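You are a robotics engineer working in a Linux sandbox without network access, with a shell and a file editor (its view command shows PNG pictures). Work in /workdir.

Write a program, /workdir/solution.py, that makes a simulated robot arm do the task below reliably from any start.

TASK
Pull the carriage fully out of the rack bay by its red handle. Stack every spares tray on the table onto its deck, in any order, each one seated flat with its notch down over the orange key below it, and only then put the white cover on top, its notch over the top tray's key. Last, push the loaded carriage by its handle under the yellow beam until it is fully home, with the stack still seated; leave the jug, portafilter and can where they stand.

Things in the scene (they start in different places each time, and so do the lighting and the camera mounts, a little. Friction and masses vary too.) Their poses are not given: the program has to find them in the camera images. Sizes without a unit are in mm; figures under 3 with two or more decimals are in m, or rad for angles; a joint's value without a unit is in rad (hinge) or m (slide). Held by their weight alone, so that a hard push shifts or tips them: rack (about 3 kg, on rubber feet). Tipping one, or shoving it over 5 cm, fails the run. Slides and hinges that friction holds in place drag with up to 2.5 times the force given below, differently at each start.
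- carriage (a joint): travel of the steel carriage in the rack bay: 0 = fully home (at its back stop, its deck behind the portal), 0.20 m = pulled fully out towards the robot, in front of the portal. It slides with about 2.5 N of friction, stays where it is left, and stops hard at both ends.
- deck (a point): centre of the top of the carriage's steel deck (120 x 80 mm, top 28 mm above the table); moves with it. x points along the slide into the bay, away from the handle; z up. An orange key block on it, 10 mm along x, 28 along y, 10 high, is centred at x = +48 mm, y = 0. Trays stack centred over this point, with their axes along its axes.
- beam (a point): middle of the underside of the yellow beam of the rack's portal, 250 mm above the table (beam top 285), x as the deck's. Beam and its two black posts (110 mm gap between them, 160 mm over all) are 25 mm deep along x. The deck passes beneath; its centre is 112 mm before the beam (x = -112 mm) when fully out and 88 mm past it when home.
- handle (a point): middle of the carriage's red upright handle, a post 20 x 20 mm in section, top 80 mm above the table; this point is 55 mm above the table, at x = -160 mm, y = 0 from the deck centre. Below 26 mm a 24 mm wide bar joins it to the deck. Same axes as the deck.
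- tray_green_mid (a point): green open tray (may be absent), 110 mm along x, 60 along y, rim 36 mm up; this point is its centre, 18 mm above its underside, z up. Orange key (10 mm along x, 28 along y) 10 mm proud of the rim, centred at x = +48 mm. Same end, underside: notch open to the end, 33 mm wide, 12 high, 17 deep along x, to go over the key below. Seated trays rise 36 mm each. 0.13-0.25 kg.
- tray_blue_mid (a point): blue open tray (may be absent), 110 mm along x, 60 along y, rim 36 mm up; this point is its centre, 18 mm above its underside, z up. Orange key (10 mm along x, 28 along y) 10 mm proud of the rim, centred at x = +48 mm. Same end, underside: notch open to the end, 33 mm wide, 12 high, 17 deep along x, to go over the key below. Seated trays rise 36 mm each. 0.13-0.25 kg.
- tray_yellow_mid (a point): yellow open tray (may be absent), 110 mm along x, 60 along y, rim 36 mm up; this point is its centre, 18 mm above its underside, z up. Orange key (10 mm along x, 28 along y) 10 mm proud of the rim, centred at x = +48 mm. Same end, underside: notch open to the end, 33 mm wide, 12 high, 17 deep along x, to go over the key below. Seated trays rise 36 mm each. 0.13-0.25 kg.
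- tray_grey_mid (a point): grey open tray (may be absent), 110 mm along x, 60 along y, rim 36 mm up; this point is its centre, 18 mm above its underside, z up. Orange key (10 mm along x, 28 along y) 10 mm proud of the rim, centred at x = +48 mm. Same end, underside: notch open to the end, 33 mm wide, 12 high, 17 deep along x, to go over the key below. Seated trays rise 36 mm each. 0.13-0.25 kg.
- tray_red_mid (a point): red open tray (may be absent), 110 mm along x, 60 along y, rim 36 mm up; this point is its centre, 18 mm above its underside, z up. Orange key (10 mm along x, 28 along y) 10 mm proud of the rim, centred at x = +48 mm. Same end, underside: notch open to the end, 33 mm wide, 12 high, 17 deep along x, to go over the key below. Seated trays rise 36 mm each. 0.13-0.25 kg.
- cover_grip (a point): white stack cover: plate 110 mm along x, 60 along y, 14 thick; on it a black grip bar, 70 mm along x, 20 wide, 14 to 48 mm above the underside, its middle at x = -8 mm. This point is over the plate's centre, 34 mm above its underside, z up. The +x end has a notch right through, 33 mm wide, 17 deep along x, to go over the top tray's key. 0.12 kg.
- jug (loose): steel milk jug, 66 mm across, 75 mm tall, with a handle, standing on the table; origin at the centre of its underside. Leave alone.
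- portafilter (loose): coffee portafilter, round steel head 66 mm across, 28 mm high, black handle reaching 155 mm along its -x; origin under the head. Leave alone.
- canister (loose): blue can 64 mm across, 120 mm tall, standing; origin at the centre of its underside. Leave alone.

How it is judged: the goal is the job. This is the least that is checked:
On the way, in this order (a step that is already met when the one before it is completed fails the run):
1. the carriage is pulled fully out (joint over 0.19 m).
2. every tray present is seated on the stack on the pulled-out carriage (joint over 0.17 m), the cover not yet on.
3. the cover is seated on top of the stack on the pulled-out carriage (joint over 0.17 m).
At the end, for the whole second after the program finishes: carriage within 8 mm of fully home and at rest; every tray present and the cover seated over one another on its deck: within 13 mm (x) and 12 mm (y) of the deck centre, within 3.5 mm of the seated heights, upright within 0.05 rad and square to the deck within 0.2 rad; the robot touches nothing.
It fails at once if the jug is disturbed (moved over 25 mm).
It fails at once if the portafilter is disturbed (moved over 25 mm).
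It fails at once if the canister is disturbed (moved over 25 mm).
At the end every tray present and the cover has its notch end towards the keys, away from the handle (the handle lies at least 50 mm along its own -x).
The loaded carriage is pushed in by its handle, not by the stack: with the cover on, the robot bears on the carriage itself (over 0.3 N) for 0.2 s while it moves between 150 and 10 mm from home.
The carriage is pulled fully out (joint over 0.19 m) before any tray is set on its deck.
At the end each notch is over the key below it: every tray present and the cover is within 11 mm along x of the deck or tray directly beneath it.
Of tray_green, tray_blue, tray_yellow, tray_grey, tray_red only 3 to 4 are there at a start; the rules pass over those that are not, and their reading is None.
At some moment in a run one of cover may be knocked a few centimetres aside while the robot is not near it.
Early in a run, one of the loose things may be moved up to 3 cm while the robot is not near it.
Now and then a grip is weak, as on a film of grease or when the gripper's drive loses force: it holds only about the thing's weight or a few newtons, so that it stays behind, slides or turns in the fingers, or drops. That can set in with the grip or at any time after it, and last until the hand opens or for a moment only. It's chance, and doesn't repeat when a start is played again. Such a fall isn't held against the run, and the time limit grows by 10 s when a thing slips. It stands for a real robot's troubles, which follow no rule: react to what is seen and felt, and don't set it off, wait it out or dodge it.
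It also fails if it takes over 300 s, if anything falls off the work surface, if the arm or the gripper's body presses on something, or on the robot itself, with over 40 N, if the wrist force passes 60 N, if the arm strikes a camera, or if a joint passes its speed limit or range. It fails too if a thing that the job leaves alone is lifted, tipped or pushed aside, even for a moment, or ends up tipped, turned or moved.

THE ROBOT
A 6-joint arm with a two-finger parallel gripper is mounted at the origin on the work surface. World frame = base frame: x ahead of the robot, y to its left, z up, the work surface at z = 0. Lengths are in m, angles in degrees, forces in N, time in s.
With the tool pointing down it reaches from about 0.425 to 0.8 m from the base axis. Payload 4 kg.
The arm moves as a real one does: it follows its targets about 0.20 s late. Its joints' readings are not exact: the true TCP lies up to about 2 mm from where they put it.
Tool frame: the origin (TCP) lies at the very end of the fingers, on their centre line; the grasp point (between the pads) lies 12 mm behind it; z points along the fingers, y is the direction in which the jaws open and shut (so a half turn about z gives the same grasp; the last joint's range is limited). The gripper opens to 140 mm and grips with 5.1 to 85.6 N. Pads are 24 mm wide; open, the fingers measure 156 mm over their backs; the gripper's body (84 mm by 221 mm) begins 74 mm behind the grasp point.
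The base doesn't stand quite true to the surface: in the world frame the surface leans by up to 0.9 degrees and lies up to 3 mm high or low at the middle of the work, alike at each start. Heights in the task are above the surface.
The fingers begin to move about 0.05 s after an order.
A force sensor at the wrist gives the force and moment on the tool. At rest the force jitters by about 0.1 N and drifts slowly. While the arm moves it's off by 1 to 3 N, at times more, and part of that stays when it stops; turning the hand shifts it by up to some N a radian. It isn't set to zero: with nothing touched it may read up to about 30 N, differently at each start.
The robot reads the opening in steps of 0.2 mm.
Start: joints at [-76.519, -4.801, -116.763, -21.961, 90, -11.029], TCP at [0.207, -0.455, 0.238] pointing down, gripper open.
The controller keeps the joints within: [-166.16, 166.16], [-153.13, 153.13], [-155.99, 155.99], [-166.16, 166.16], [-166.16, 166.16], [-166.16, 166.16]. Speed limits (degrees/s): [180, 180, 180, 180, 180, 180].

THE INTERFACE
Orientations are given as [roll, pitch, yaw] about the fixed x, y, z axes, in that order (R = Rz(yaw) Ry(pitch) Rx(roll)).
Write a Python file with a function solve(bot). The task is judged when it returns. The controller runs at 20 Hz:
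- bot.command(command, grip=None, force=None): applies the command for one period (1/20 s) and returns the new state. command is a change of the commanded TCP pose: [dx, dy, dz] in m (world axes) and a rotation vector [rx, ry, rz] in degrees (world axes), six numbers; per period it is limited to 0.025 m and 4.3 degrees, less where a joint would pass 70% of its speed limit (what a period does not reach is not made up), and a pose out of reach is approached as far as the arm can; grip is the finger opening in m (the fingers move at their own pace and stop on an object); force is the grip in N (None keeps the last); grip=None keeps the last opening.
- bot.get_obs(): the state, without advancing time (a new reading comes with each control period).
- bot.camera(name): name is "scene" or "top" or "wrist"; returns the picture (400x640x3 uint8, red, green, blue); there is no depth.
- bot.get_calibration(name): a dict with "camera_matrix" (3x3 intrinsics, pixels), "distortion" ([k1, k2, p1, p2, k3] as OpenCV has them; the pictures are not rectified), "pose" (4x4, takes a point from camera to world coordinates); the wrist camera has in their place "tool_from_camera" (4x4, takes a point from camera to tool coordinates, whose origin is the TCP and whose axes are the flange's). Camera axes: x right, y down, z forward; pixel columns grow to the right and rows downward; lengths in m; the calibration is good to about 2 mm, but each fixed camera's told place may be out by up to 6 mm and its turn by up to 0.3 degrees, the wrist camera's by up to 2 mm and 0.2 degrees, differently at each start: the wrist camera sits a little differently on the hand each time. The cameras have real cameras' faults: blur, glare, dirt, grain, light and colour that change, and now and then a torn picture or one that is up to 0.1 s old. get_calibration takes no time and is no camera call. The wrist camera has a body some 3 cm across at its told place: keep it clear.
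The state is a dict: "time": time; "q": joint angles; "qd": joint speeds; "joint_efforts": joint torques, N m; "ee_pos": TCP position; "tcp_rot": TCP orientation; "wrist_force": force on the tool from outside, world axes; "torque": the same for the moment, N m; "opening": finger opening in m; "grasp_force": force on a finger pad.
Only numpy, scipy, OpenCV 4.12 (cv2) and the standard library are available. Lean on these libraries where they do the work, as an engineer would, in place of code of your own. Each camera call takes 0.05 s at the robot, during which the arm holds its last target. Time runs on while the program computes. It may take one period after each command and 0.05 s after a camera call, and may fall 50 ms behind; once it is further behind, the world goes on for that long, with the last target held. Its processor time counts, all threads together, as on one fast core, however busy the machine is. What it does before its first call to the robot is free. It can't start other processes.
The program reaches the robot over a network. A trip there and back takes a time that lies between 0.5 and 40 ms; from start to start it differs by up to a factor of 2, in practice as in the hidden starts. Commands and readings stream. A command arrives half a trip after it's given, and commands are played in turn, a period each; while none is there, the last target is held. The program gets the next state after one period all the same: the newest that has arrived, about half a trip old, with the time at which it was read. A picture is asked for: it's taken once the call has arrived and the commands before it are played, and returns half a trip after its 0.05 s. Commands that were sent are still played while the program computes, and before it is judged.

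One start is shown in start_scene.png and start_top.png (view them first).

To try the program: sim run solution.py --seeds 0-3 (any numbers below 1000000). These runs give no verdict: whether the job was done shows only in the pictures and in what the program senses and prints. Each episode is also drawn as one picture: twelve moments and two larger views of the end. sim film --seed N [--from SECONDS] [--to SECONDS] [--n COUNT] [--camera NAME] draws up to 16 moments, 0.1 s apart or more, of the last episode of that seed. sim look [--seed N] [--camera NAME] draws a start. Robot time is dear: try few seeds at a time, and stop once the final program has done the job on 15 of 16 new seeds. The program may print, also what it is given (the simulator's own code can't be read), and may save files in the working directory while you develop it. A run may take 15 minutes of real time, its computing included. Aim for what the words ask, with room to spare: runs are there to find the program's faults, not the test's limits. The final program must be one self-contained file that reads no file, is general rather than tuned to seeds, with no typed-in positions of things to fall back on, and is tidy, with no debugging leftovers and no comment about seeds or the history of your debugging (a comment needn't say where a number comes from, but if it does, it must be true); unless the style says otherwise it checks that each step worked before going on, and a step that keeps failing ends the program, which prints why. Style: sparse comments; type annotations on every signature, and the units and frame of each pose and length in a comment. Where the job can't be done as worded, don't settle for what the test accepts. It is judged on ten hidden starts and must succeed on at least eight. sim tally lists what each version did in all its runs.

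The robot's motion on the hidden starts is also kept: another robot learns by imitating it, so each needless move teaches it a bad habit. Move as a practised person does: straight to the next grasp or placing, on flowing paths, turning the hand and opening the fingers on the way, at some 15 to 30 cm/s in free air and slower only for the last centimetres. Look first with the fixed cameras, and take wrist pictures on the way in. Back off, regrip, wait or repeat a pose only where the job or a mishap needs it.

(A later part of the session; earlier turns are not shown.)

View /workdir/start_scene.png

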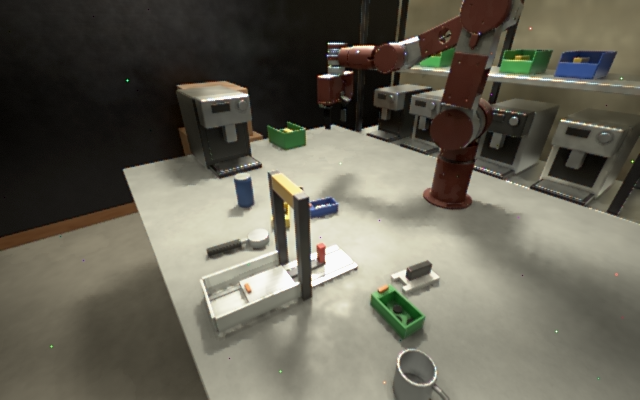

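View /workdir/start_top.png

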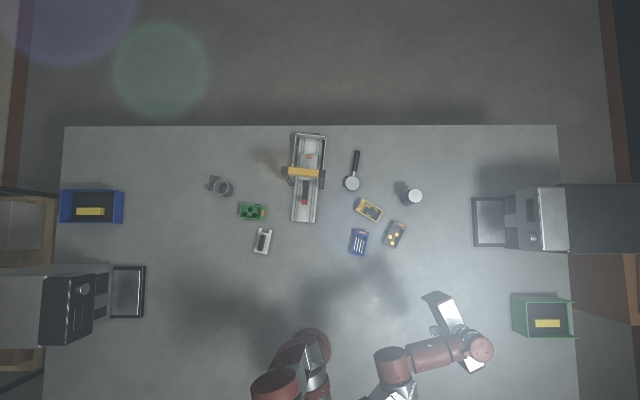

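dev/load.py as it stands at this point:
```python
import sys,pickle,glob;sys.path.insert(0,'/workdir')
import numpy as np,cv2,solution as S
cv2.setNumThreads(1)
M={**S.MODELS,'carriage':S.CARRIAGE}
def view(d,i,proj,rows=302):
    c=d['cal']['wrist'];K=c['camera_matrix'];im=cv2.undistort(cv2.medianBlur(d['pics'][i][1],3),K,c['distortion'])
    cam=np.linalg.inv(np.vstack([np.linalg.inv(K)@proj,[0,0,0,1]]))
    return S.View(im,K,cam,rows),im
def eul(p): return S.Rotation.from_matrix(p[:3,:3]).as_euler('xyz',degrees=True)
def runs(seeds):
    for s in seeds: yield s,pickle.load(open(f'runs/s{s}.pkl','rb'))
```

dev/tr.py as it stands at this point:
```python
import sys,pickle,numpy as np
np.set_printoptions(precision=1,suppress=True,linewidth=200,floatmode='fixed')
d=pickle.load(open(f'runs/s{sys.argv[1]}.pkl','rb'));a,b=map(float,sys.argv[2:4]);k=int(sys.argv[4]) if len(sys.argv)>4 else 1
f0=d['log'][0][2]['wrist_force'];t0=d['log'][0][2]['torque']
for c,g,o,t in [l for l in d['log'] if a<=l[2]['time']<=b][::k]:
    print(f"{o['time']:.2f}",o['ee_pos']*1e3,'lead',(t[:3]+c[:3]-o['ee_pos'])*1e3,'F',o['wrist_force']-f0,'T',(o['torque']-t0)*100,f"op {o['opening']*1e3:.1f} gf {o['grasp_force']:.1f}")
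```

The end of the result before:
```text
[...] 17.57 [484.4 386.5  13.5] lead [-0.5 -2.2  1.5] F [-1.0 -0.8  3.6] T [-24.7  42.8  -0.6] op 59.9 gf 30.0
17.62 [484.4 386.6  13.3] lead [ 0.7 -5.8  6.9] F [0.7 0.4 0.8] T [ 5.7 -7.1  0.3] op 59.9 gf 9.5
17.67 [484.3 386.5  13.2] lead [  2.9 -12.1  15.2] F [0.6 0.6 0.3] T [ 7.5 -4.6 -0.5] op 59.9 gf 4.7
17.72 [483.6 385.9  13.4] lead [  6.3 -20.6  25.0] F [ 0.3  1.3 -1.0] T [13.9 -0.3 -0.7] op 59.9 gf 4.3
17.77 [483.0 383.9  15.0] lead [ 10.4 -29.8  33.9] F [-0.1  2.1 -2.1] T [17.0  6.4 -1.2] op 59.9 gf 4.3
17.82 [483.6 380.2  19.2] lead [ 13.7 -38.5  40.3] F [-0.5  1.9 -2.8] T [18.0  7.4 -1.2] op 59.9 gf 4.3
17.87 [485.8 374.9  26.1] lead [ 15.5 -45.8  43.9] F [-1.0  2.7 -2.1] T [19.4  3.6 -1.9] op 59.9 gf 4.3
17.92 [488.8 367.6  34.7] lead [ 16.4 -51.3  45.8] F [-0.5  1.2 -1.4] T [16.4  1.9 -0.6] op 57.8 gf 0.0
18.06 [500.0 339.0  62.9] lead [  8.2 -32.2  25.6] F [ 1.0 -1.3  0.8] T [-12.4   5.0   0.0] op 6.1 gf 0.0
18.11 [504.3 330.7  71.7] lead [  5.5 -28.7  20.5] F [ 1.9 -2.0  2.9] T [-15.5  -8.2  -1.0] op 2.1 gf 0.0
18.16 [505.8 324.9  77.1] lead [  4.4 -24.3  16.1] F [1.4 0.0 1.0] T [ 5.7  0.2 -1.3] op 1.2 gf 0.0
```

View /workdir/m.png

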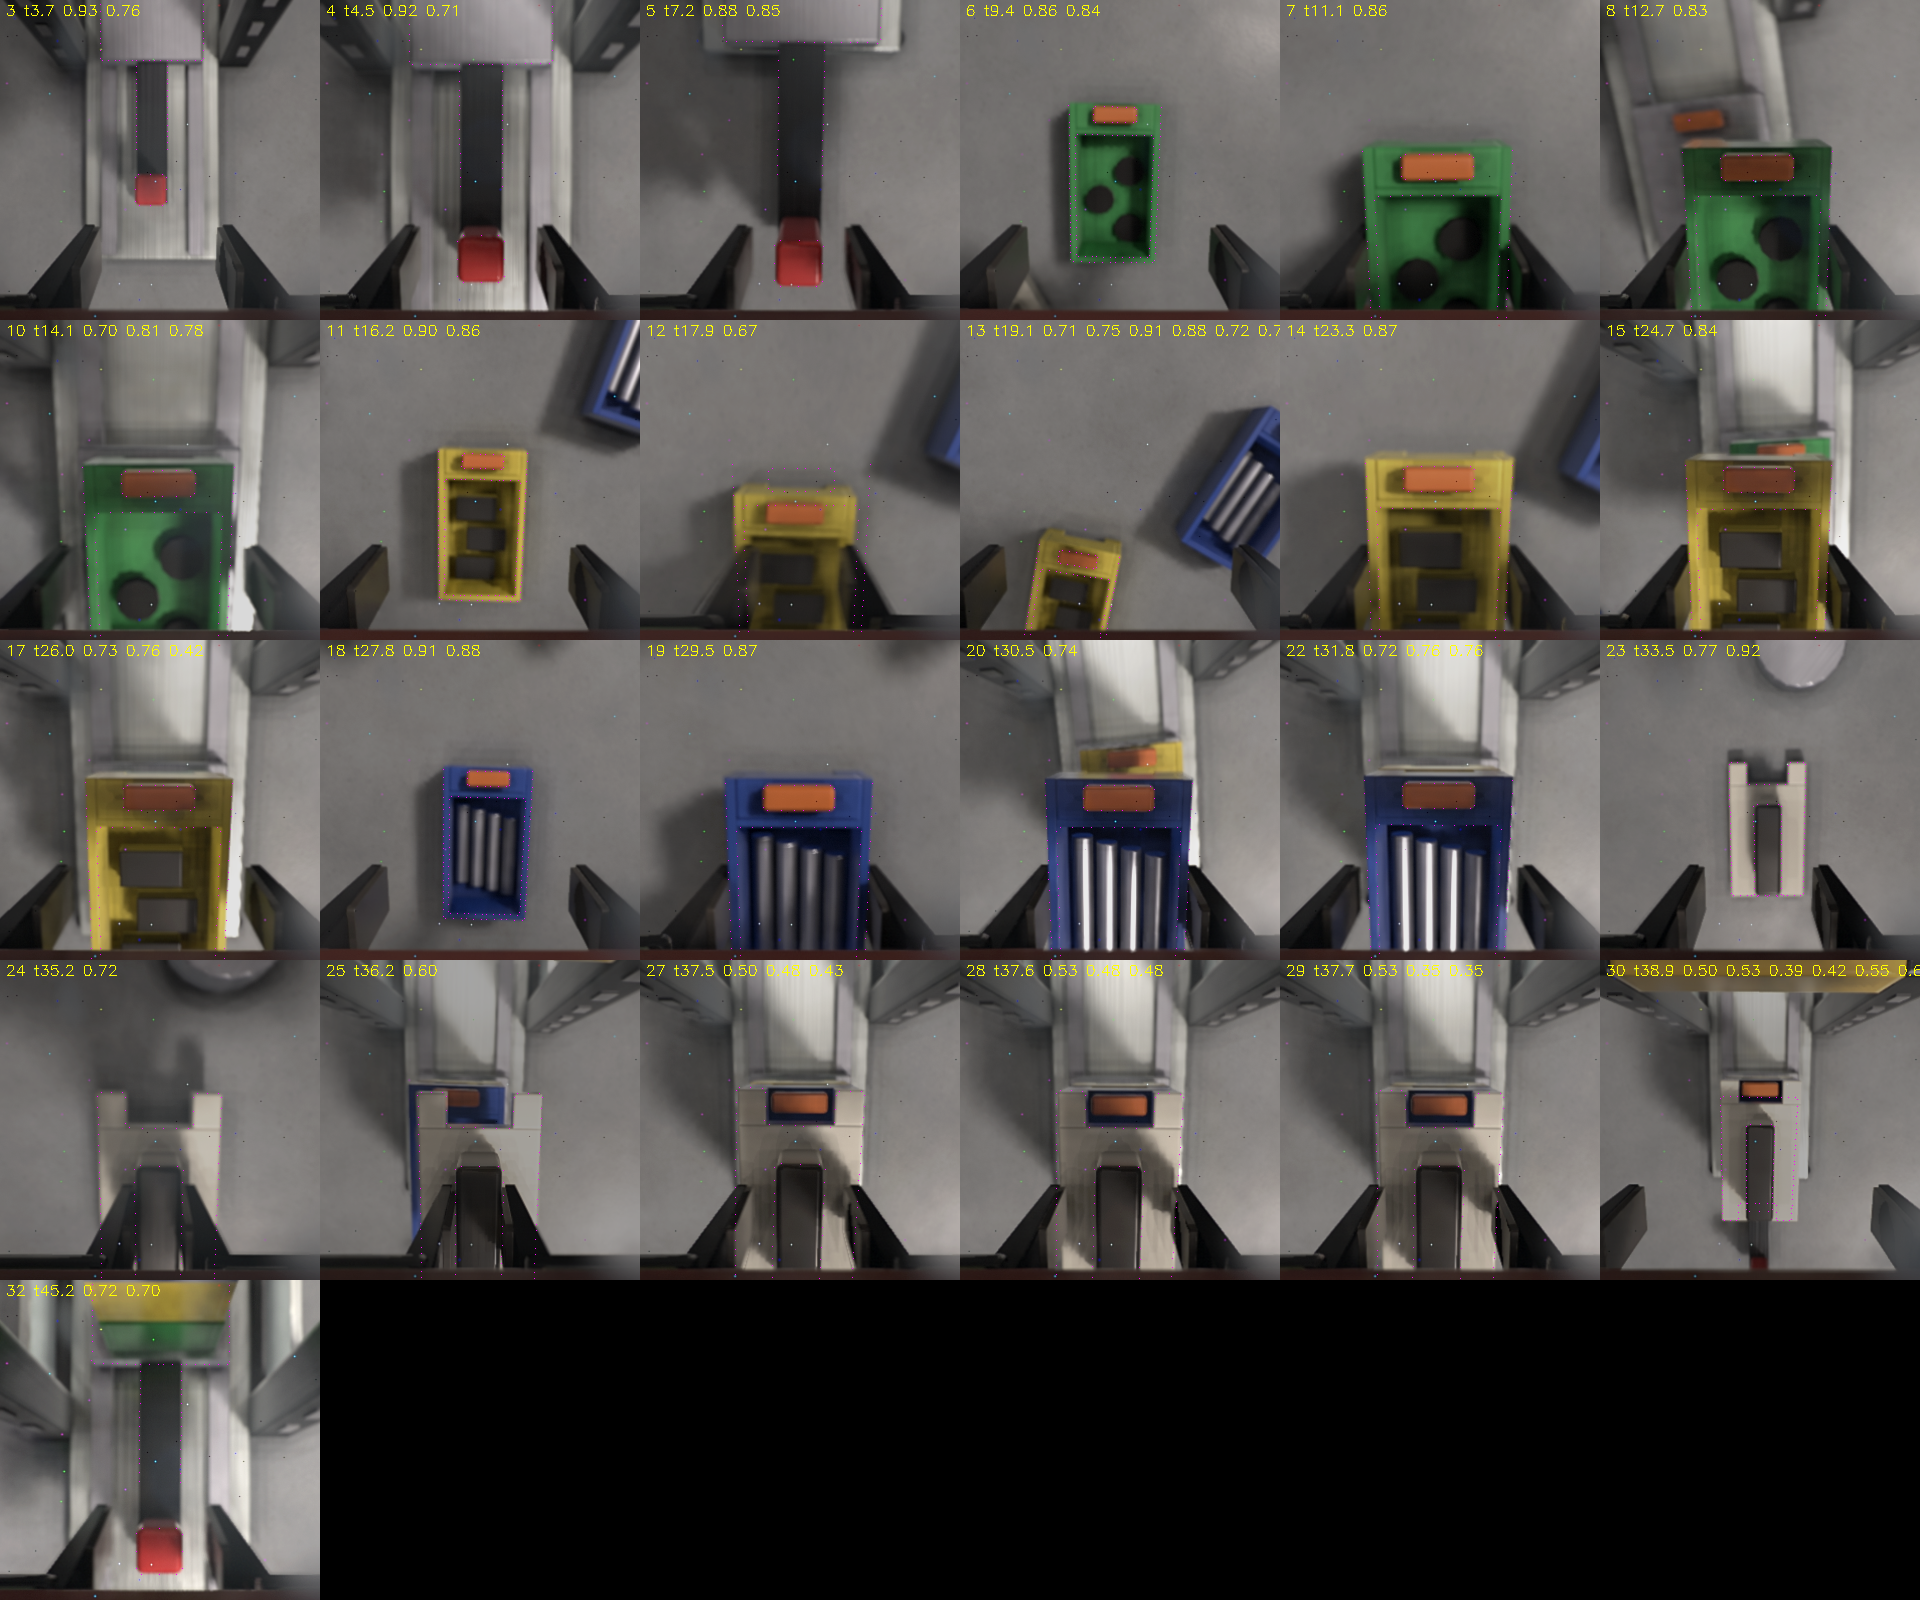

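```bash
cd /workdir; cat > dev/a6.py <<'E'
from load import *
O=S.outline;D=[]
for s,d in runs([1,3,4,6,8,9,11]):
    done=set()
    for i,k,n,p,sc,proj,g in d['fits']:
        if k=='refine' and n=='cover' and i not in done and sc>0:
            done.add(i);kind='hand' if abs(p[0,3])<.05 else 'table' if g[2,3]<.01 else 'stack'
            if not(s==8 and i==30): D.append((s,kind,view(d,i,proj)[0],g))
np.set_printoptions(precision=2,suppress=True,linewidth=200)
def ev(name,edges):
    m=S.Model([(0,0,110,60,36,(1,2,1))],edges,.5);R={}
    for s,kind,v,g in D:
        if kind=='hand': g=S.pose((0,0,-.0225))
        f=v.refine(m,g,{'hand':(3,1.5,3,.5,2,.7),'table':(3,3,4,.7,.7,3),'stack':(3,2,3,1.5,2.5,1.5)}[kind]);e=np.linalg.inv(g)@f.pose
        R.setdefault(kind,[]).append((f.score,*e[:3,3]*1e3,*eul(e)))
    print(name)
    for k,r in R.items(): r=np.array(r);print('  ',k,len(r),'mean',r.mean(0),'max',abs(r).max(0)[1:],'min sc %.2f'%r[:,0].min())
horn=[(55,-30,55,-16.5,14),(55,16.5,55,30,14)];notch=O(38,55,16.5,14)[:3];bar=O(-43,27,10,48)
ev('now',O(-55,55,30,14)[:3]+notch+horn+bar)
ev('w',O(-55,55,30,14)[:3]+3*notch+horn+bar+3*bar[3:])
ev('front',O(15,55,30,14)[:2]+[(-55,-30,-55,30,14)]+3*notch+horn+bar+2*bar[3:])
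ev('front2',O(15,55,30,14)[:2]+O(-55,-25,30,14)[:3]+2*notch+horn+bar+2*bar[3:])
E
OMP_NUM_THREADS=1 python3 dev/a6.py
cat > dev/prof.py <<'E'
import sys,pickle,numpy as np,cv2
d=pickle.load(open(f'runs/s{sys.argv[1]}.pkl','rb'));L=d['log']
t=np.array([l[2]['time'] for l in L]);P=np.array([l[2]['ee_pos'] for l in L]);v=np.r_[0,np.linalg.norm(np.diff(P,axis=0),axis=1)/np.maximum(np.diff(t),.02)]
im=np.full((1000,1900,3),255,'u1');k=1880/t[-1]
def pl(x,y,c): cv2.polylines(im,[np.c_[x,y].astype('i4')],False,c,1,cv2.LINE_AA)
for y in(0,.1,.2,.3): pl([0,1900],[400-y*1000]*2,(200,200,200))
pl(t*k,400-v*1000,(0,0,0));pl(t*k,400-P[:,2]*1000,(0,0,255));pl(t*k,400-np.array([l[2]['opening'] for l in L])*500,(0,160,0))
for p in d['pics']: pl([p[2]['time']*k]*2,[400,415],(255,0,0))
pl(480-P[:,1]*1100,1000-(P[:,0]-.3)*1100,(0,0,0));pl(1420-P[:,1]*1100,950-P[:,2]*1100,(0,0,0))
cv2.imwrite('m.png',im)
E
python3 dev/prof.py 11
```

View /workdir/m.png

```text
now
   table 8 mean [ 0.87  1.    0.11 -3.32 -0.09  0.37  0.06] max [ 2.38  1.45 10.61  0.59  0.61  1.71] min sc 0.79
   hand 15 mean [ 0.69 -0.4   0.   -0.41  0.1   0.48 -0.02] max [6.64 0.45 4.27 0.54 2.22 0.62] min sc 0.45
   stack 9 mean [ 0.55  2.36  0.31  1.01  0.56  0.29 -0.49] max [5.6  2.4  6.07 2.7  3.82 3.08] min sc 0.35
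w
   table 8 mean [ 0.88  1.12  0.1  -3.26 -0.09  0.11  0.05] max [ 2.58  1.43 10.89  0.59  0.38  1.68] min sc 0.78
   hand 15 mean [ 0.72  0.39  0.01 -1.29  0.11  0.15 -0.12] max [ 6.06  0.73  5.82  0.53 10.72  1.13] min sc 0.44
   stack 9 mean [ 0.67  1.71  0.06 -0.21  0.22  0.72 -0.45] max [2.82 2.28 4.34 2.56 1.41 3.12] min sc 0.59
front
   table 8 mean [ 0.85  1.08  0.09 -3.64 -0.1   0.16  0.05] max [ 2.5   1.41 11.34  0.43  0.37  1.53] min sc 0.71
   hand 15 mean [ 0.72  0.37 -0.1  -2.25  0.06 -0.11  0.03] max [ 5.99  0.69  7.13  0.53 10.42  1.17] min sc 0.41
   stack 9 mean [ 0.74  1.71 -0.24  0.08  0.06  0.78 -0.1 ] max [2.64 1.32 3.95 2.57 1.37 0.67] min sc 0.56
front2
   table 8 mean [ 0.86  1.04  0.1  -3.45 -0.09  0.19  0.05] max [ 2.44  1.43 11.04  0.56  0.35  1.69] min sc 0.74
   hand 15 mean [ 0.7   0.31 -0.09 -1.89  0.05  0.04  0.03] max [ 5.77  0.67  6.43  0.59 10.22  0.99] min sc 0.40
   stack 9 mean [ 0.69  1.76 -0.13  0.54  0.15  0.85 -0.16] max [2.64 1.01 4.72 2.54 1.51 0.76] min sc 0.52
```

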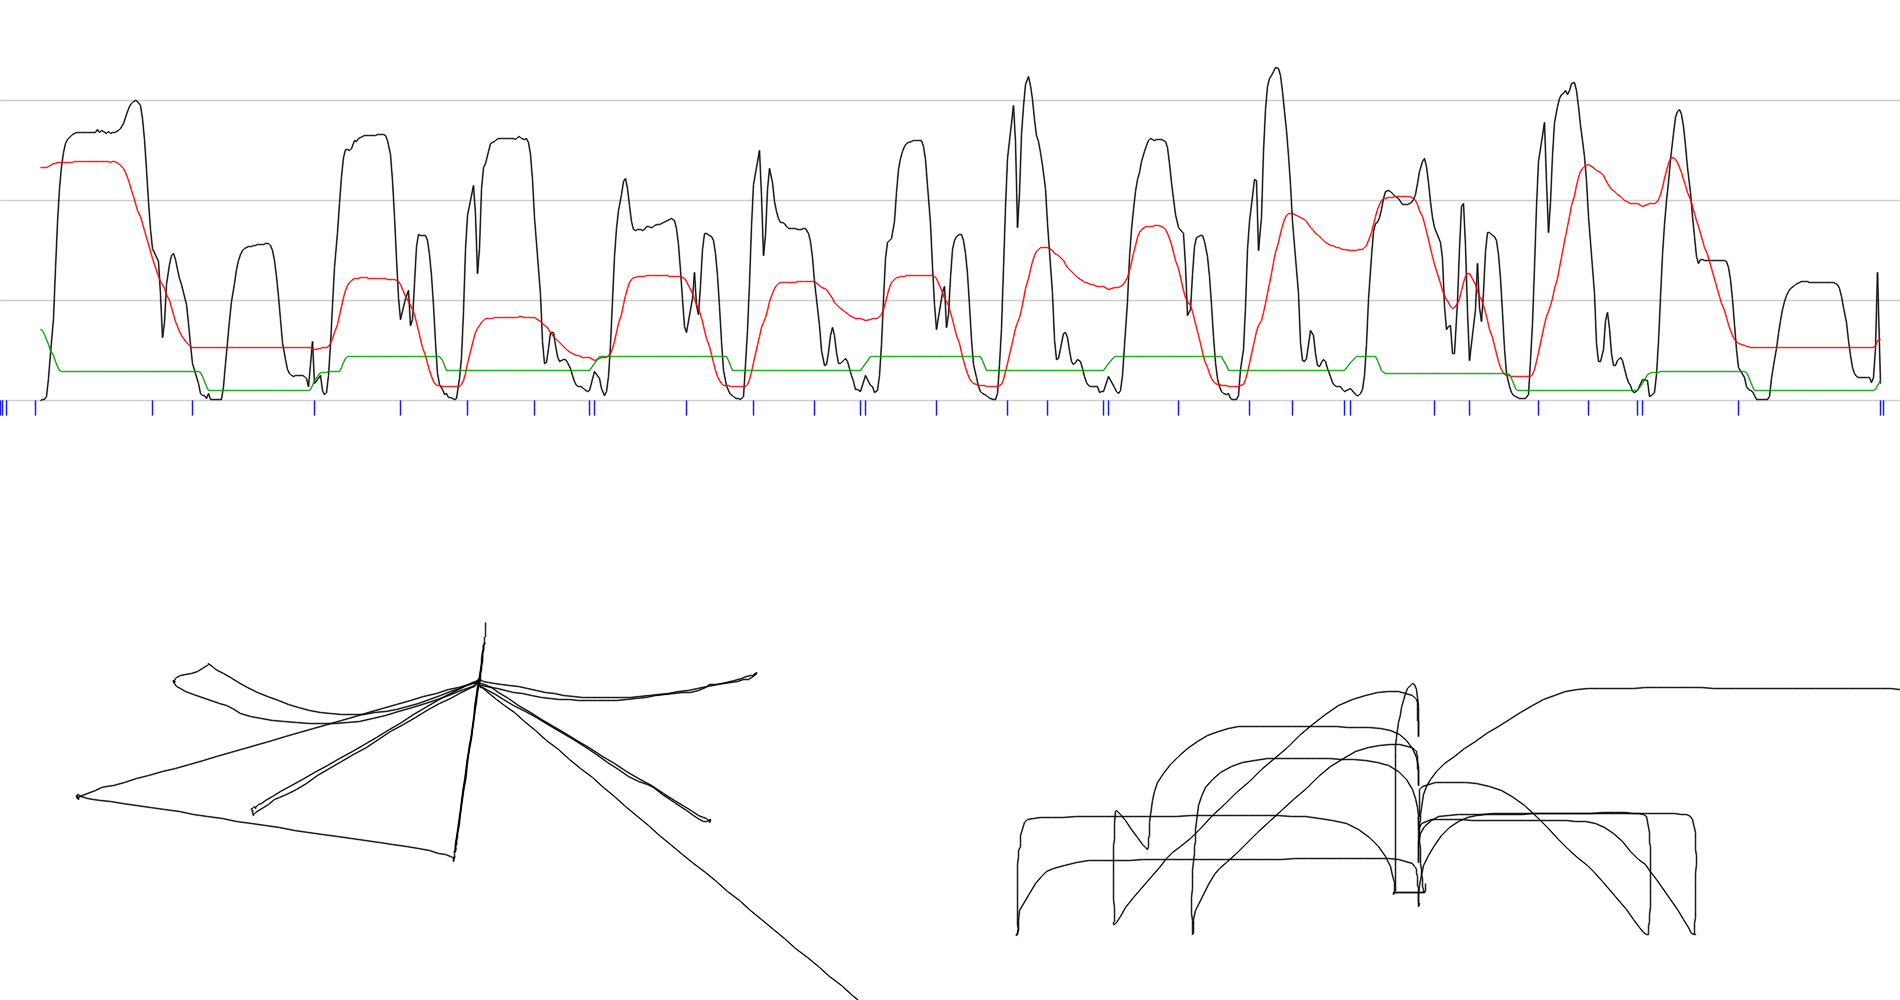

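```bash
cd /workdir; python3 dev/tr.py 11 43.7 44.4; python3 dev/tr.py 11 6.95 7.7;  python3 dev/tr.py 1 44.1 44.8; grep -h "slide\|see_carr" runs/s{1,3,8,11}.txt | cut -c1-130; grep -h "lower \[" runs/s{1,3,8,11}.txt | cut -c1-190
```

```text
43.70 [627.0  -4.1  52.8] lead [ 7.1 -0.5  3.1] F [-4.4 -0.7 -8.9] T [ -8.7 200.1  -4.0] op 20.0 gf 25.0
43.75 [628.2  -4.3  52.8] lead [ 6.7 -0.6  2.6] F [ -4.7  -0.8 -10.5] T [-12.3 207.1  -3.4] op 20.0 gf 25.0
43.80 [629.3  -4.4  52.8] lead [ 6.3 -0.6  2.1] F [ -5.2  -0.8 -11.1] T [-14.1 226.1  -4.0] op 20.0 gf 25.0
43.85 [630.4  -4.6  52.9] lead [ 5.9 -0.7  1.6] F [ -4.8  -0.8 -11.9] T [-18.1 222.7  -4.2] op 20.0 gf 25.0
43.90 [631.6  -4.7  52.9] lead [ 5.5 -0.7  1.1] F [ -4.8  -1.0 -12.9] T [-19.1 225.1  -6.6] op 20.0 gf 25.0
43.95 [632.7  -4.9  52.9] lead [ 5.1 -0.8  0.5] F [ -4.5  -1.1 -13.4] T [-21.4 228.1  -5.6] op 20.0 gf 25.0
44.00 [633.8  -5.0  52.9] lead [ 4.7 -0.8  0.0] F [ -4.7  -1.1 -13.6] T [-22.9 227.1  -6.8] op 20.0 gf 25.0
44.05 [635.0  -5.2  52.9] lead [ 4.3 -0.9 -0.5] F [ -5.1  -1.1 -13.2] T [-22.7 238.1  -8.3] op 20.0 gf 25.0
44.10 [635.8  -5.2  52.9] lead [ 4.2 -1.1 -0.9] F [-10.6  -0.3  -8.7] T [-11.4 326.8  -9.5] op 20.0 gf 25.0
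44.15 [636.9  -5.2  52.9] lead [-1.1 -0.1 -0.0] F [-10.1   0.4  -8.2] T [ -0.4 324.8  -8.5] op 20.0 gf 25.0
44.20 [639.1  -4.9  54.2] lead [-3.3 -0.3 -1.3] F [-1.1  1.4 -1.9] T [13.0 44.8 13.3] op 21.5 gf 0.0
44.25 [643.0  -5.4  59.3] lead [-7.2  0.1 -6.4] F [ 0.6 -0.1  3.4] T [-1.9 15.5 10.4] op 29.0 gf 0.0
44.30 [643.3  -5.4  60.0] lead [-7.5  0.1 -7.1] F [ 0.9 -0.1  2.3] T [-1.6 18.8 10.0] op 38.8 gf 0.0
6.97 [436.7  22.4  52.4] lead [-6.7  0.9 -1.4] F [ 4.9 -0.1  4.8] T [ -27.6 -122.0   18.7] op 20.0 gf 25.0
7.02 [435.5  22.6  52.4] lead [-6.2  0.9 -1.1] F [ 4.2 -0.2  3.6] T [ -30.2 -119.3   18.6] op 20.0 gf 25.0
7.07 [434.3  22.8  52.4] lead [-5.8  0.8 -0.9] F [ 4.3 -0.2  3.2] T [ -32.9 -118.5   16.2] op 20.0 gf 25.0
7.12 [433.1  23.0  52.4] lead [-5.3  0.8 -0.7] F [ 4.4 -0.4  3.1] T [ -36.6 -117.4   14.7] op 20.0 gf 25.0
7.17 [431.9  23.1  52.4] lead [-4.9  0.7 -0.5] F [ 3.9 -0.4  3.0] T [ -37.9 -113.7   15.7] op 20.0 gf 25.0
7.22 [430.9  23.3  52.4] lead [-4.6  0.7 -0.3] F [12.7 -2.0 -4.6] T [ -74.0 -325.1   17.5] op 20.0 gf 25.0
7.27 [430.2  23.4  52.5] lead [ 0.7 -0.1 -0.1] F [11.2 -0.6 -4.3] T [ -47.4 -248.0   16.3] op 20.0 gf 25.0
7.32 [428.5  23.7  52.0] lead [ 2.3 -0.4  0.4] F [ 0.5 -0.4  0.8] T [-4.2  4.5 10.2] op 21.5 gf 0.0
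7.37 [426.2  24.4  50.4] lead [ 4.7 -1.1  2.1] F [-1.2  1.4 -2.2] T [ 7.4 26.6 11.5] op 29.0 gf 0.0
7.42 [426.8  23.9  50.6] lead [ 4.0 -0.6  1.8] F [-0.2 -0.6 -0.2] T [-9.9 12.8  9.6] op 38.8 gf 0.0
7.54 [429.5  23.5  51.9] lead [ 1.3 -0.2  1.1] F [ 0.2 -0.2 -0.0] T [-6.0  8.7  9.7] op 54.5 gf 0.0
7.59 [430.0  23.5  52.1] lead [ 0.9 -0.3  3.1] F [ 0.2  0.5 -0.1] T [-0.9 10.2 10.6] op 55.5 gf 0.0
7.64 [430.2  23.4  52.2] lead [ 0.7 -0.1  8.0] F [ 0.2  0.0 -0.2] T [-4.5 10.0 10.2] op 55.9 gf 0.0
7.69 [430.1  23.4  52.6] lead [ 0.8  0.2 15.2] F [ 0.2  0.4 -0.3] T [-2.4  9.6 10.0] op 55.9 gf 0.0
44.13 [641.7  34.5  52.5] lead [7.1 2.1 5.4] F [-5.8  0.0  0.3] T [-33.5 205.8 -19.3] op 20.0 gf 25.0
44.18 [642.4  34.6  52.5] lead [7.1 2.1 5.4] F [-5.8  0.0  0.4] T [-32.7 204.9 -23.0] op 20.0 gf 25.0
44.23 [643.2  34.7  52.5] lead [7.0 2.1 5.4] F [-5.9 -0.0  0.2] T [-32.4 204.1 -20.2] op 20.0 gf 25.0
44.28 [643.9  34.8  52.5] lead [7.0 2.1 5.4] F [-6.0  0.2  0.1] T [-32.0 205.6 -22.4] op 20.0 gf 25.0
44.33 [644.7  34.9  52.5] lead [7.0 2.1 5.4] F [-5.7  0.2  0.2] T [-31.4 205.9 -20.6] op 20.0 gf 25.0
44.38 [645.5  35.0  52.5] lead [7.0 2.1 5.4] F [-6.0  0.4  0.4] T [-31.0 206.5 -22.2] op 20.0 gf 25.0
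44.43 [646.2  35.1  52.6] lead [7.0 2.1 5.4] F [-5.8  0.2  0.4] T [-30.4 206.7 -23.6] op 20.0 gf 25.0
44.48 [646.4  35.1  52.5] lead [7.6 2.2 5.5] F [-26.1  -0.4  14.2] T [-19.9 564.5  -5.9] op 20.0 gf 25.0
44.53 [647.0  35.2  52.5] lead [-0.6 -0.1 -0.0] F [-21.7  -0.8  11.6] T [-36.4 490.8 -11.5] op 20.0 gf 25.0
44.58 [648.6  36.0  53.0] lead [-2.2 -0.8 -0.5] F [0.8 2.1 0.1] T [ 15.2  36.0 -11.4] op 21.5 gf 0.0
44.63 [650.0  36.2  54.5] lead [-3.6 -1.1 -2.0] F [0.3 1.3 2.3] T [  0.6  36.5 -15.6] op 29.0 gf 0.0
44.68 [649.4  36.1  53.9] lead [-3.0 -1.0 -1.4] F [0.7 1.2 0.6] T [ -0.0  33.6 -15.5] op 38.8 gf 0.0
  3.67 see_carriage [] -> (785.1 59.1 28.0 | r0.0 p0.0 y8.03)
  4.56 see_carriage [] -> (784.5 54.1 28.0 | r0.0 p0.0 y7.27)
  7.44 see_carriage [] -> (601.0 31.8 28.0 | r0.0 p0.0 y8.09)
  7.44 slide ['-1'] -> True deck (601.1 29.0 28.0 | r0.0 p0.0 y7.76) j 0.2000 mount 0.36
 44.68 see_carriage [] -> (798.5 55.3 28.0 | r0.0 p0.0 y7.56)
 44.68 slide ['1'] -> True deck (798.5 55.8 28.0 | r0.0 p0.0 y7.73) j -0.0000 mount -1.55
  3.57 see_carriage [] -> (787.5 -3.0 28.0 | r0.0 p0.0 y2.60)
  4.45 see_carriage [] -> (785.8 -9.2 28.0 | r0.0 p0.0 y1.43)
  7.38 see_carriage [] -> (589.6 -13.8 28.0 | r0.0 p0.0 y1.54)
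  7.38 slide ['-1'] -> True deck (589.6 -14.5 28.0 | r0.0 p0.0 y1.56) j 0.2000 mount 0.36
 49.40 see_carriage [] -> (789.9 -10.3 28.0 | r0.0 p0.0 y1.20)
 49.40 slide ['1'] -> True deck (789.8 -9.1 28.0 | r0.0 p0.0 y1.58) j 0.0000 mount -0.34
  3.66 see_carriage [] -> (752.6 44.7 28.0 | r0.0 p0.0 y5.03)
  4.55 see_carriage [] -> (752.4 45.8 28.0 | r0.0 p0.0 y5.33)
  7.24 see_carriage [] -> (596.5 30.5 28.0 | r0.0 p0.0 y4.70)
  7.24 slide ['-1'] -> True deck (596.4 30.5 28.0 | r0.0 p0.0 y5.13) j 0.2000 mount 0.36
 45.23 see_carriage [] -> (795.1 47.4 28.0 | r0.0 p0.0 y4.78)
 45.23 slide ['1'] -> True deck (795.1 48.3 28.0 | r0.0 p0.0 y5.15) j -0.0000 mount -0.74
  3.60 see_carriage [] -> (780.4 -23.6 28.0 | r0.0 p0.0 y-6.95)
  4.53 see_carriage [] -> (779.8 -26.2 28.0 | r0.0 p0.0 y-8.13)
  7.42 see_carriage [] -> (589.9 -0.8 28.0 | r0.0 p0.0 y-8.56)
  7.42 slide ['-1'] -> True deck (590.1 1.0 28.0 | r0.0 p0.0 y-7.95) j 0.2000 mount 0.36
 44.30 see_carriage [] -> (788.7 -27.1 28.0 | r0.0 p0.0 y-8.24)
 44.30 slide ['1'] -> True deck (788.8 -26.7 28.0 | r0.0 p0.0 y-7.96) j 0.0000 mount 0.57
 14.03 lower ['grey'] -> (-0.0 2.0 -12.6 | r0.2 p0.9 y0.05), -0.0002 seat (599.2 28.7 28.0 | r0.0 p0.0 y7.76) hand (599.9 28.7 40.5 | r-0.0 p-0.0 y7.76)
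 19.94 lower ['yellow'] -> (-1.2 1.0 -12.3 | r0.1 p1.2 y-0.02), 0.0012 seat (599.2 28.7 63.9 | r0.0 p0.0 y7.76) hand (601.1 28.9 77.3 | r-0.0 p-0.0 y7.76)
 25.58 lower ['blue'] -> (-0.1 0.5 -14.7 | r0.0 p-0.7 y-0.31), -0.0008 seat (599.2 28.7 100.6 | r0.0 p0.0 y7.76) hand (600.4 28.8 114.5 | r-0.0 p-0.1 y7.78)
 31.81 lower ['red'] -> (0.6 0.1 -14.4 | r-0.2 p0.3 y0.01), 0.0006 seat (599.2 28.7 136.1 | r0.0 p0.0 y7.76) hand (599.8 28.5 151.2 | r-0.1 p-0.1 y7.76)
 38.66 lower ['cover'] -> (3.0 0.2 -23.0 | r0.0 p1.2 y0.03), 0.0018 seat (599.2 28.7 172.5 | r0.0 p0.0 y7.76) hand (597.2 28.4 197.3 | r-0.0 p-0.1 y7.77)
 13.95 lower ['grey'] -> (1.5 0.6 -13.6 | r-0.1 p-0.4 y-0.33), 0.0014 seat (587.6 -14.6 28.0 | r0.0 p0.0 y1.56) hand (587.0 -14.7 43.1 | r-0.0 p-0.1 y1.56)
 19.51 lower ['green'] -> (-1.5 0.4 -12.6 | r0.1 p1.1 y-0.77), 0.0011 seat (587.6 -14.6 64.9 | r0.0 p0.0 y1.56) hand (589.8 -14.5 78.6 | r-0.0 p-0.0 y1.56)
 25.01 lower ['yellow'] -> (-0.9 -0.1 -11.6 | r-0.3 p1.6 y0.00), 0.0005 seat (587.6 -14.6 101.5 | r0.0 p0.0 y1.56) hand (589.2 -14.5 113.6 | r-0.0 p-0.0 y1.56)
 28.50 lower ['blue'] -> (-1.1 0.2 -36.0 | r-0.1 p1.1 y-0.04), None seat (587.6 -14.6 137.8 | r0.0 p0.0 y1.56) hand (471.3 -200.1 52.9 | r0.1 p0.2 y-15.17)
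 36.15 lower ['blue'] -> (-1.9 0.1 -11.9 | r-0.2 p0.8 y-0.48), -0.0001 seat (587.6 -14.6 137.8 | r0.0 p0.0 y1.56) hand (590.7 -14.6 149.5 | r-0.0 p-0.1 y1.57)
 42.95 lower ['cover'] -> (1.9 0.4 -22.5 | r0.2 p-1.9 y0.33), -0.0012 seat (587.6 -14.6 173.7 | r0.0 p0.0 y1.56) hand (586.9 -14.8 195.1 | r-0.1 p-0.1 y1.56)
 13.88 lower ['green'] -> (-2.3 1.3 -12.3 | r0.2 p-1.3 y0.46), -0.0000 seat (594.4 30.3 28.0 | r0.0 p0.0 y5.13) hand (597.9 30.5 40.3 | r-0.0 p-0.1 y5.14)
 17.92 lower ['yellow'] -> (0.3 -0.5 -27.8 | r0.1 p-3.0 y-0.14), None seat (594.4 30.3 64.0 | r0.0 p0.0 y5.13) hand (495.7 349.8 52.7 | r-0.0 p0.0 y-49.63)
 25.81 lower ['yellow'] -> (-1.9 0.7 -14.9 | r0.4 p1.0 y-0.12), 0.0000 seat (594.4 30.3 64.0 | r0.0 p0.0 y5.13) hand (596.9 30.5 78.9 | r-0.0 p-0.0 y5.14)
 31.63 lower ['blue'] -> (-0.6 0.3 -14.3 | r0.1 p0.6 y-0.24), 0.0004 seat (594.4 30.3 100.0 | r0.0 p0.0 y5.13) hand (595.9 30.5 114.7 | r-0.0 p-0.1 y5.14)
 37.31 lower ['cover'] -> (0.0 -0.1 -22.0 | r0.2 p1.0 y-0.64), 0.0012 seat (594.4 30.3 136.2 | r0.0 p0.0 y5.13) hand (595.8 30.3 159.4 | r-0.0 p-0.2 y5.14)
 13.83 lower ['blue'] -> (-1.2 -0.2 -15.1 | r-0.2 p1.4 y0.01), -0.0004 seat (588.1 1.3 28.0 | r0.0 p0.0 y-7.95) hand (590.9 1.0 42.7 | r-0.0 p-0.2 y-7.95)
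 20.22 lower ['green'] -> (0.6 -0.0 -16.0 | r-0.1 p2.7 y0.03), 0.0019 seat (588.1 1.3 63.8 | r0.0 p0.0 y-7.95) hand (588.9 1.3 81.8 | r-0.0 p-0.2 y-7.95)
 25.95 lower ['yellow'] -> (-2.2 -0.2 -13.8 | r-0.2 p1.1 y0.34), -0.0013 seat (588.1 1.3 100.9 | r0.0 p0.0 y-7.95) hand (591.5 0.9 113.4 | r-0.0 p-0.2 y-7.95)
 31.64 lower ['red'] -> (-1.1 0.1 -15.6 | r0.1 p0.8 y-0.17), -0.0008 seat (588.1 1.3 136.1 | r0.0 p0.0 y-7.95) hand (589.9 1.3 150.9 | r0.0 p-0.0 y-7.95)
 38.52 lower ['cover'] -> (-0.5 -0.1 -23.7 | r0.2 p1.3 y-0.07), 0.0013 seat (588.1 1.3 171.6 | r0.0 p0.0 y-7.95) hand (589.9 1.2 196.6 | r-0.0 p-0.2 y-7.94)
```

```bash
cd /workdir; python3 - <<'E'
s=open('dev/a6.py').read();s=s[:s.index("ev('now'")]+"""
sides=O(15,55,30,14)[:2];bs=O(13,27,10,48)[:2]
ev('a',sides+notch+horn+bs+2*bar[3:])
ev('b',2*sides+notch+horn+bs+3*bar[3:])
ev('c',2*sides+2*notch+horn+bs+3*bar[3:])
ev('d',2*sides+2*notch+2*horn+O(-20,27,10,48)[:2]+3*bar[3:])
m=S.Model([(0,0,110,60,36,(1,2,1))],2*sides+2*notch+horn+bs+3*bar[3:],.5);B=[]
for s,kind,v,g in D:
    if kind=='table': continue
    if kind=='hand': g=S.pose((0,0,-.0225))
    f=v.refine(m,g,(3,1.5,3,.5,2,.7));e=np.linalg.inv(g)@f.pose
    b=cv2.resize(np.clip(v.picture[110:260,240:400,::-1]*(110/np.median(v.picture)),0,255).astype('u1'),None,fx=2,fy=2)
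    for u in v.project(S.apply(f.pose,m.edges[:,::3])).reshape(-1,2): cv2.circle(b,tuple(((u-(240,110))*2+.5).round().astype(int)),1,(255,0,255),-1)
    cv2.putText(b,f'{s} {f.score:.2f} z{e[2,3]*1e3:.1f} p{S.pitch_of(e):.1f}',(3,15),0,.55,(0,255,255),1);B.append(b)
cv2.imwrite('m.png',np.vstack([np.hstack(B[i:i+6]) for i in range(0,24,6)]))
"""
open('dev/a7.py','w').write(s)
E
OMP_NUM_THREADS=1 python3 dev/a7.py | grep -v table
```

View /workdir/m.png

```text
a
   hand 15 mean [ 0.74 -0.24 -0.   -1.06  0.06  0.06 -0.03] max [6.01 0.44 5.44 0.54 2.09 1.26] min sc 0.38
   stack 9 mean [ 0.74  2.23 -0.06  2.19 -0.46  0.83 -0.2 ] max [5.77 0.54 7.5  3.21 3.66 0.92] min sc 0.56
b
   hand 15 mean [ 0.8  -0.16 -0.   -0.1   0.08  0.24  0.16] max [6.04 0.46 5.5  0.58 2.48 2.06] min sc 0.39
   stack 9 mean [ 0.83  2.29 -0.09  2.66 -0.74  0.9  -0.15] max [5.81 0.5  8.85 3.29 3.75 0.66] min sc 0.70
c
   hand 15 mean [ 0.77  0.41 -0.06 -0.74  0.05  0.24  0.18] max [ 5.83  0.66  5.64  0.56 10.23  1.94] min sc 0.44
   stack 9 mean [ 0.81  1.92 -0.    2.74 -0.09  1.3  -0.19] max [2.68 0.59 8.31 1.13 2.2  0.56] min sc 0.63
d
   hand 15 mean [ 0.76 -0.26 -0.05 -0.94  0.02  0.86 -0.05] max [ 5.84  0.67  5.61  0.53 10.21  1.29] min sc 0.39
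   stack 9 mean [ 0.73  2.25  0.1   2.18  0.21  0.81 -0.24] max [5.89 0.88 8.01 2.52 3.93 0.94] min sc 0.61
/workdir/dev/a7.py:30: RuntimeWarning: divide by zero encountered in scalar divide
  b=cv2.resize(np.clip(v.picture[110:260,240:400,::-1]*(110/np.median(v.picture)),0,255).astype('u1'),None,fx=2,fy=2)
/workdir/dev/a7.py:30: RuntimeWarning: invalid value encountered in multiply
  b=cv2.resize(np.clip(v.picture[110:260,240:400,::-1]*(110/np.median(v.picture)),0,255).astype('u1'),None,fx=2,fy=2)
/workdir/dev/a7.py:30: RuntimeWarning: invalid value encountered in cast
  b=cv2.resize(np.clip(v.picture[110:260,240:400,::-1]*(110/np.median(v.picture)),0,255).astype('u1'),None,fx=2,fy=2)
```

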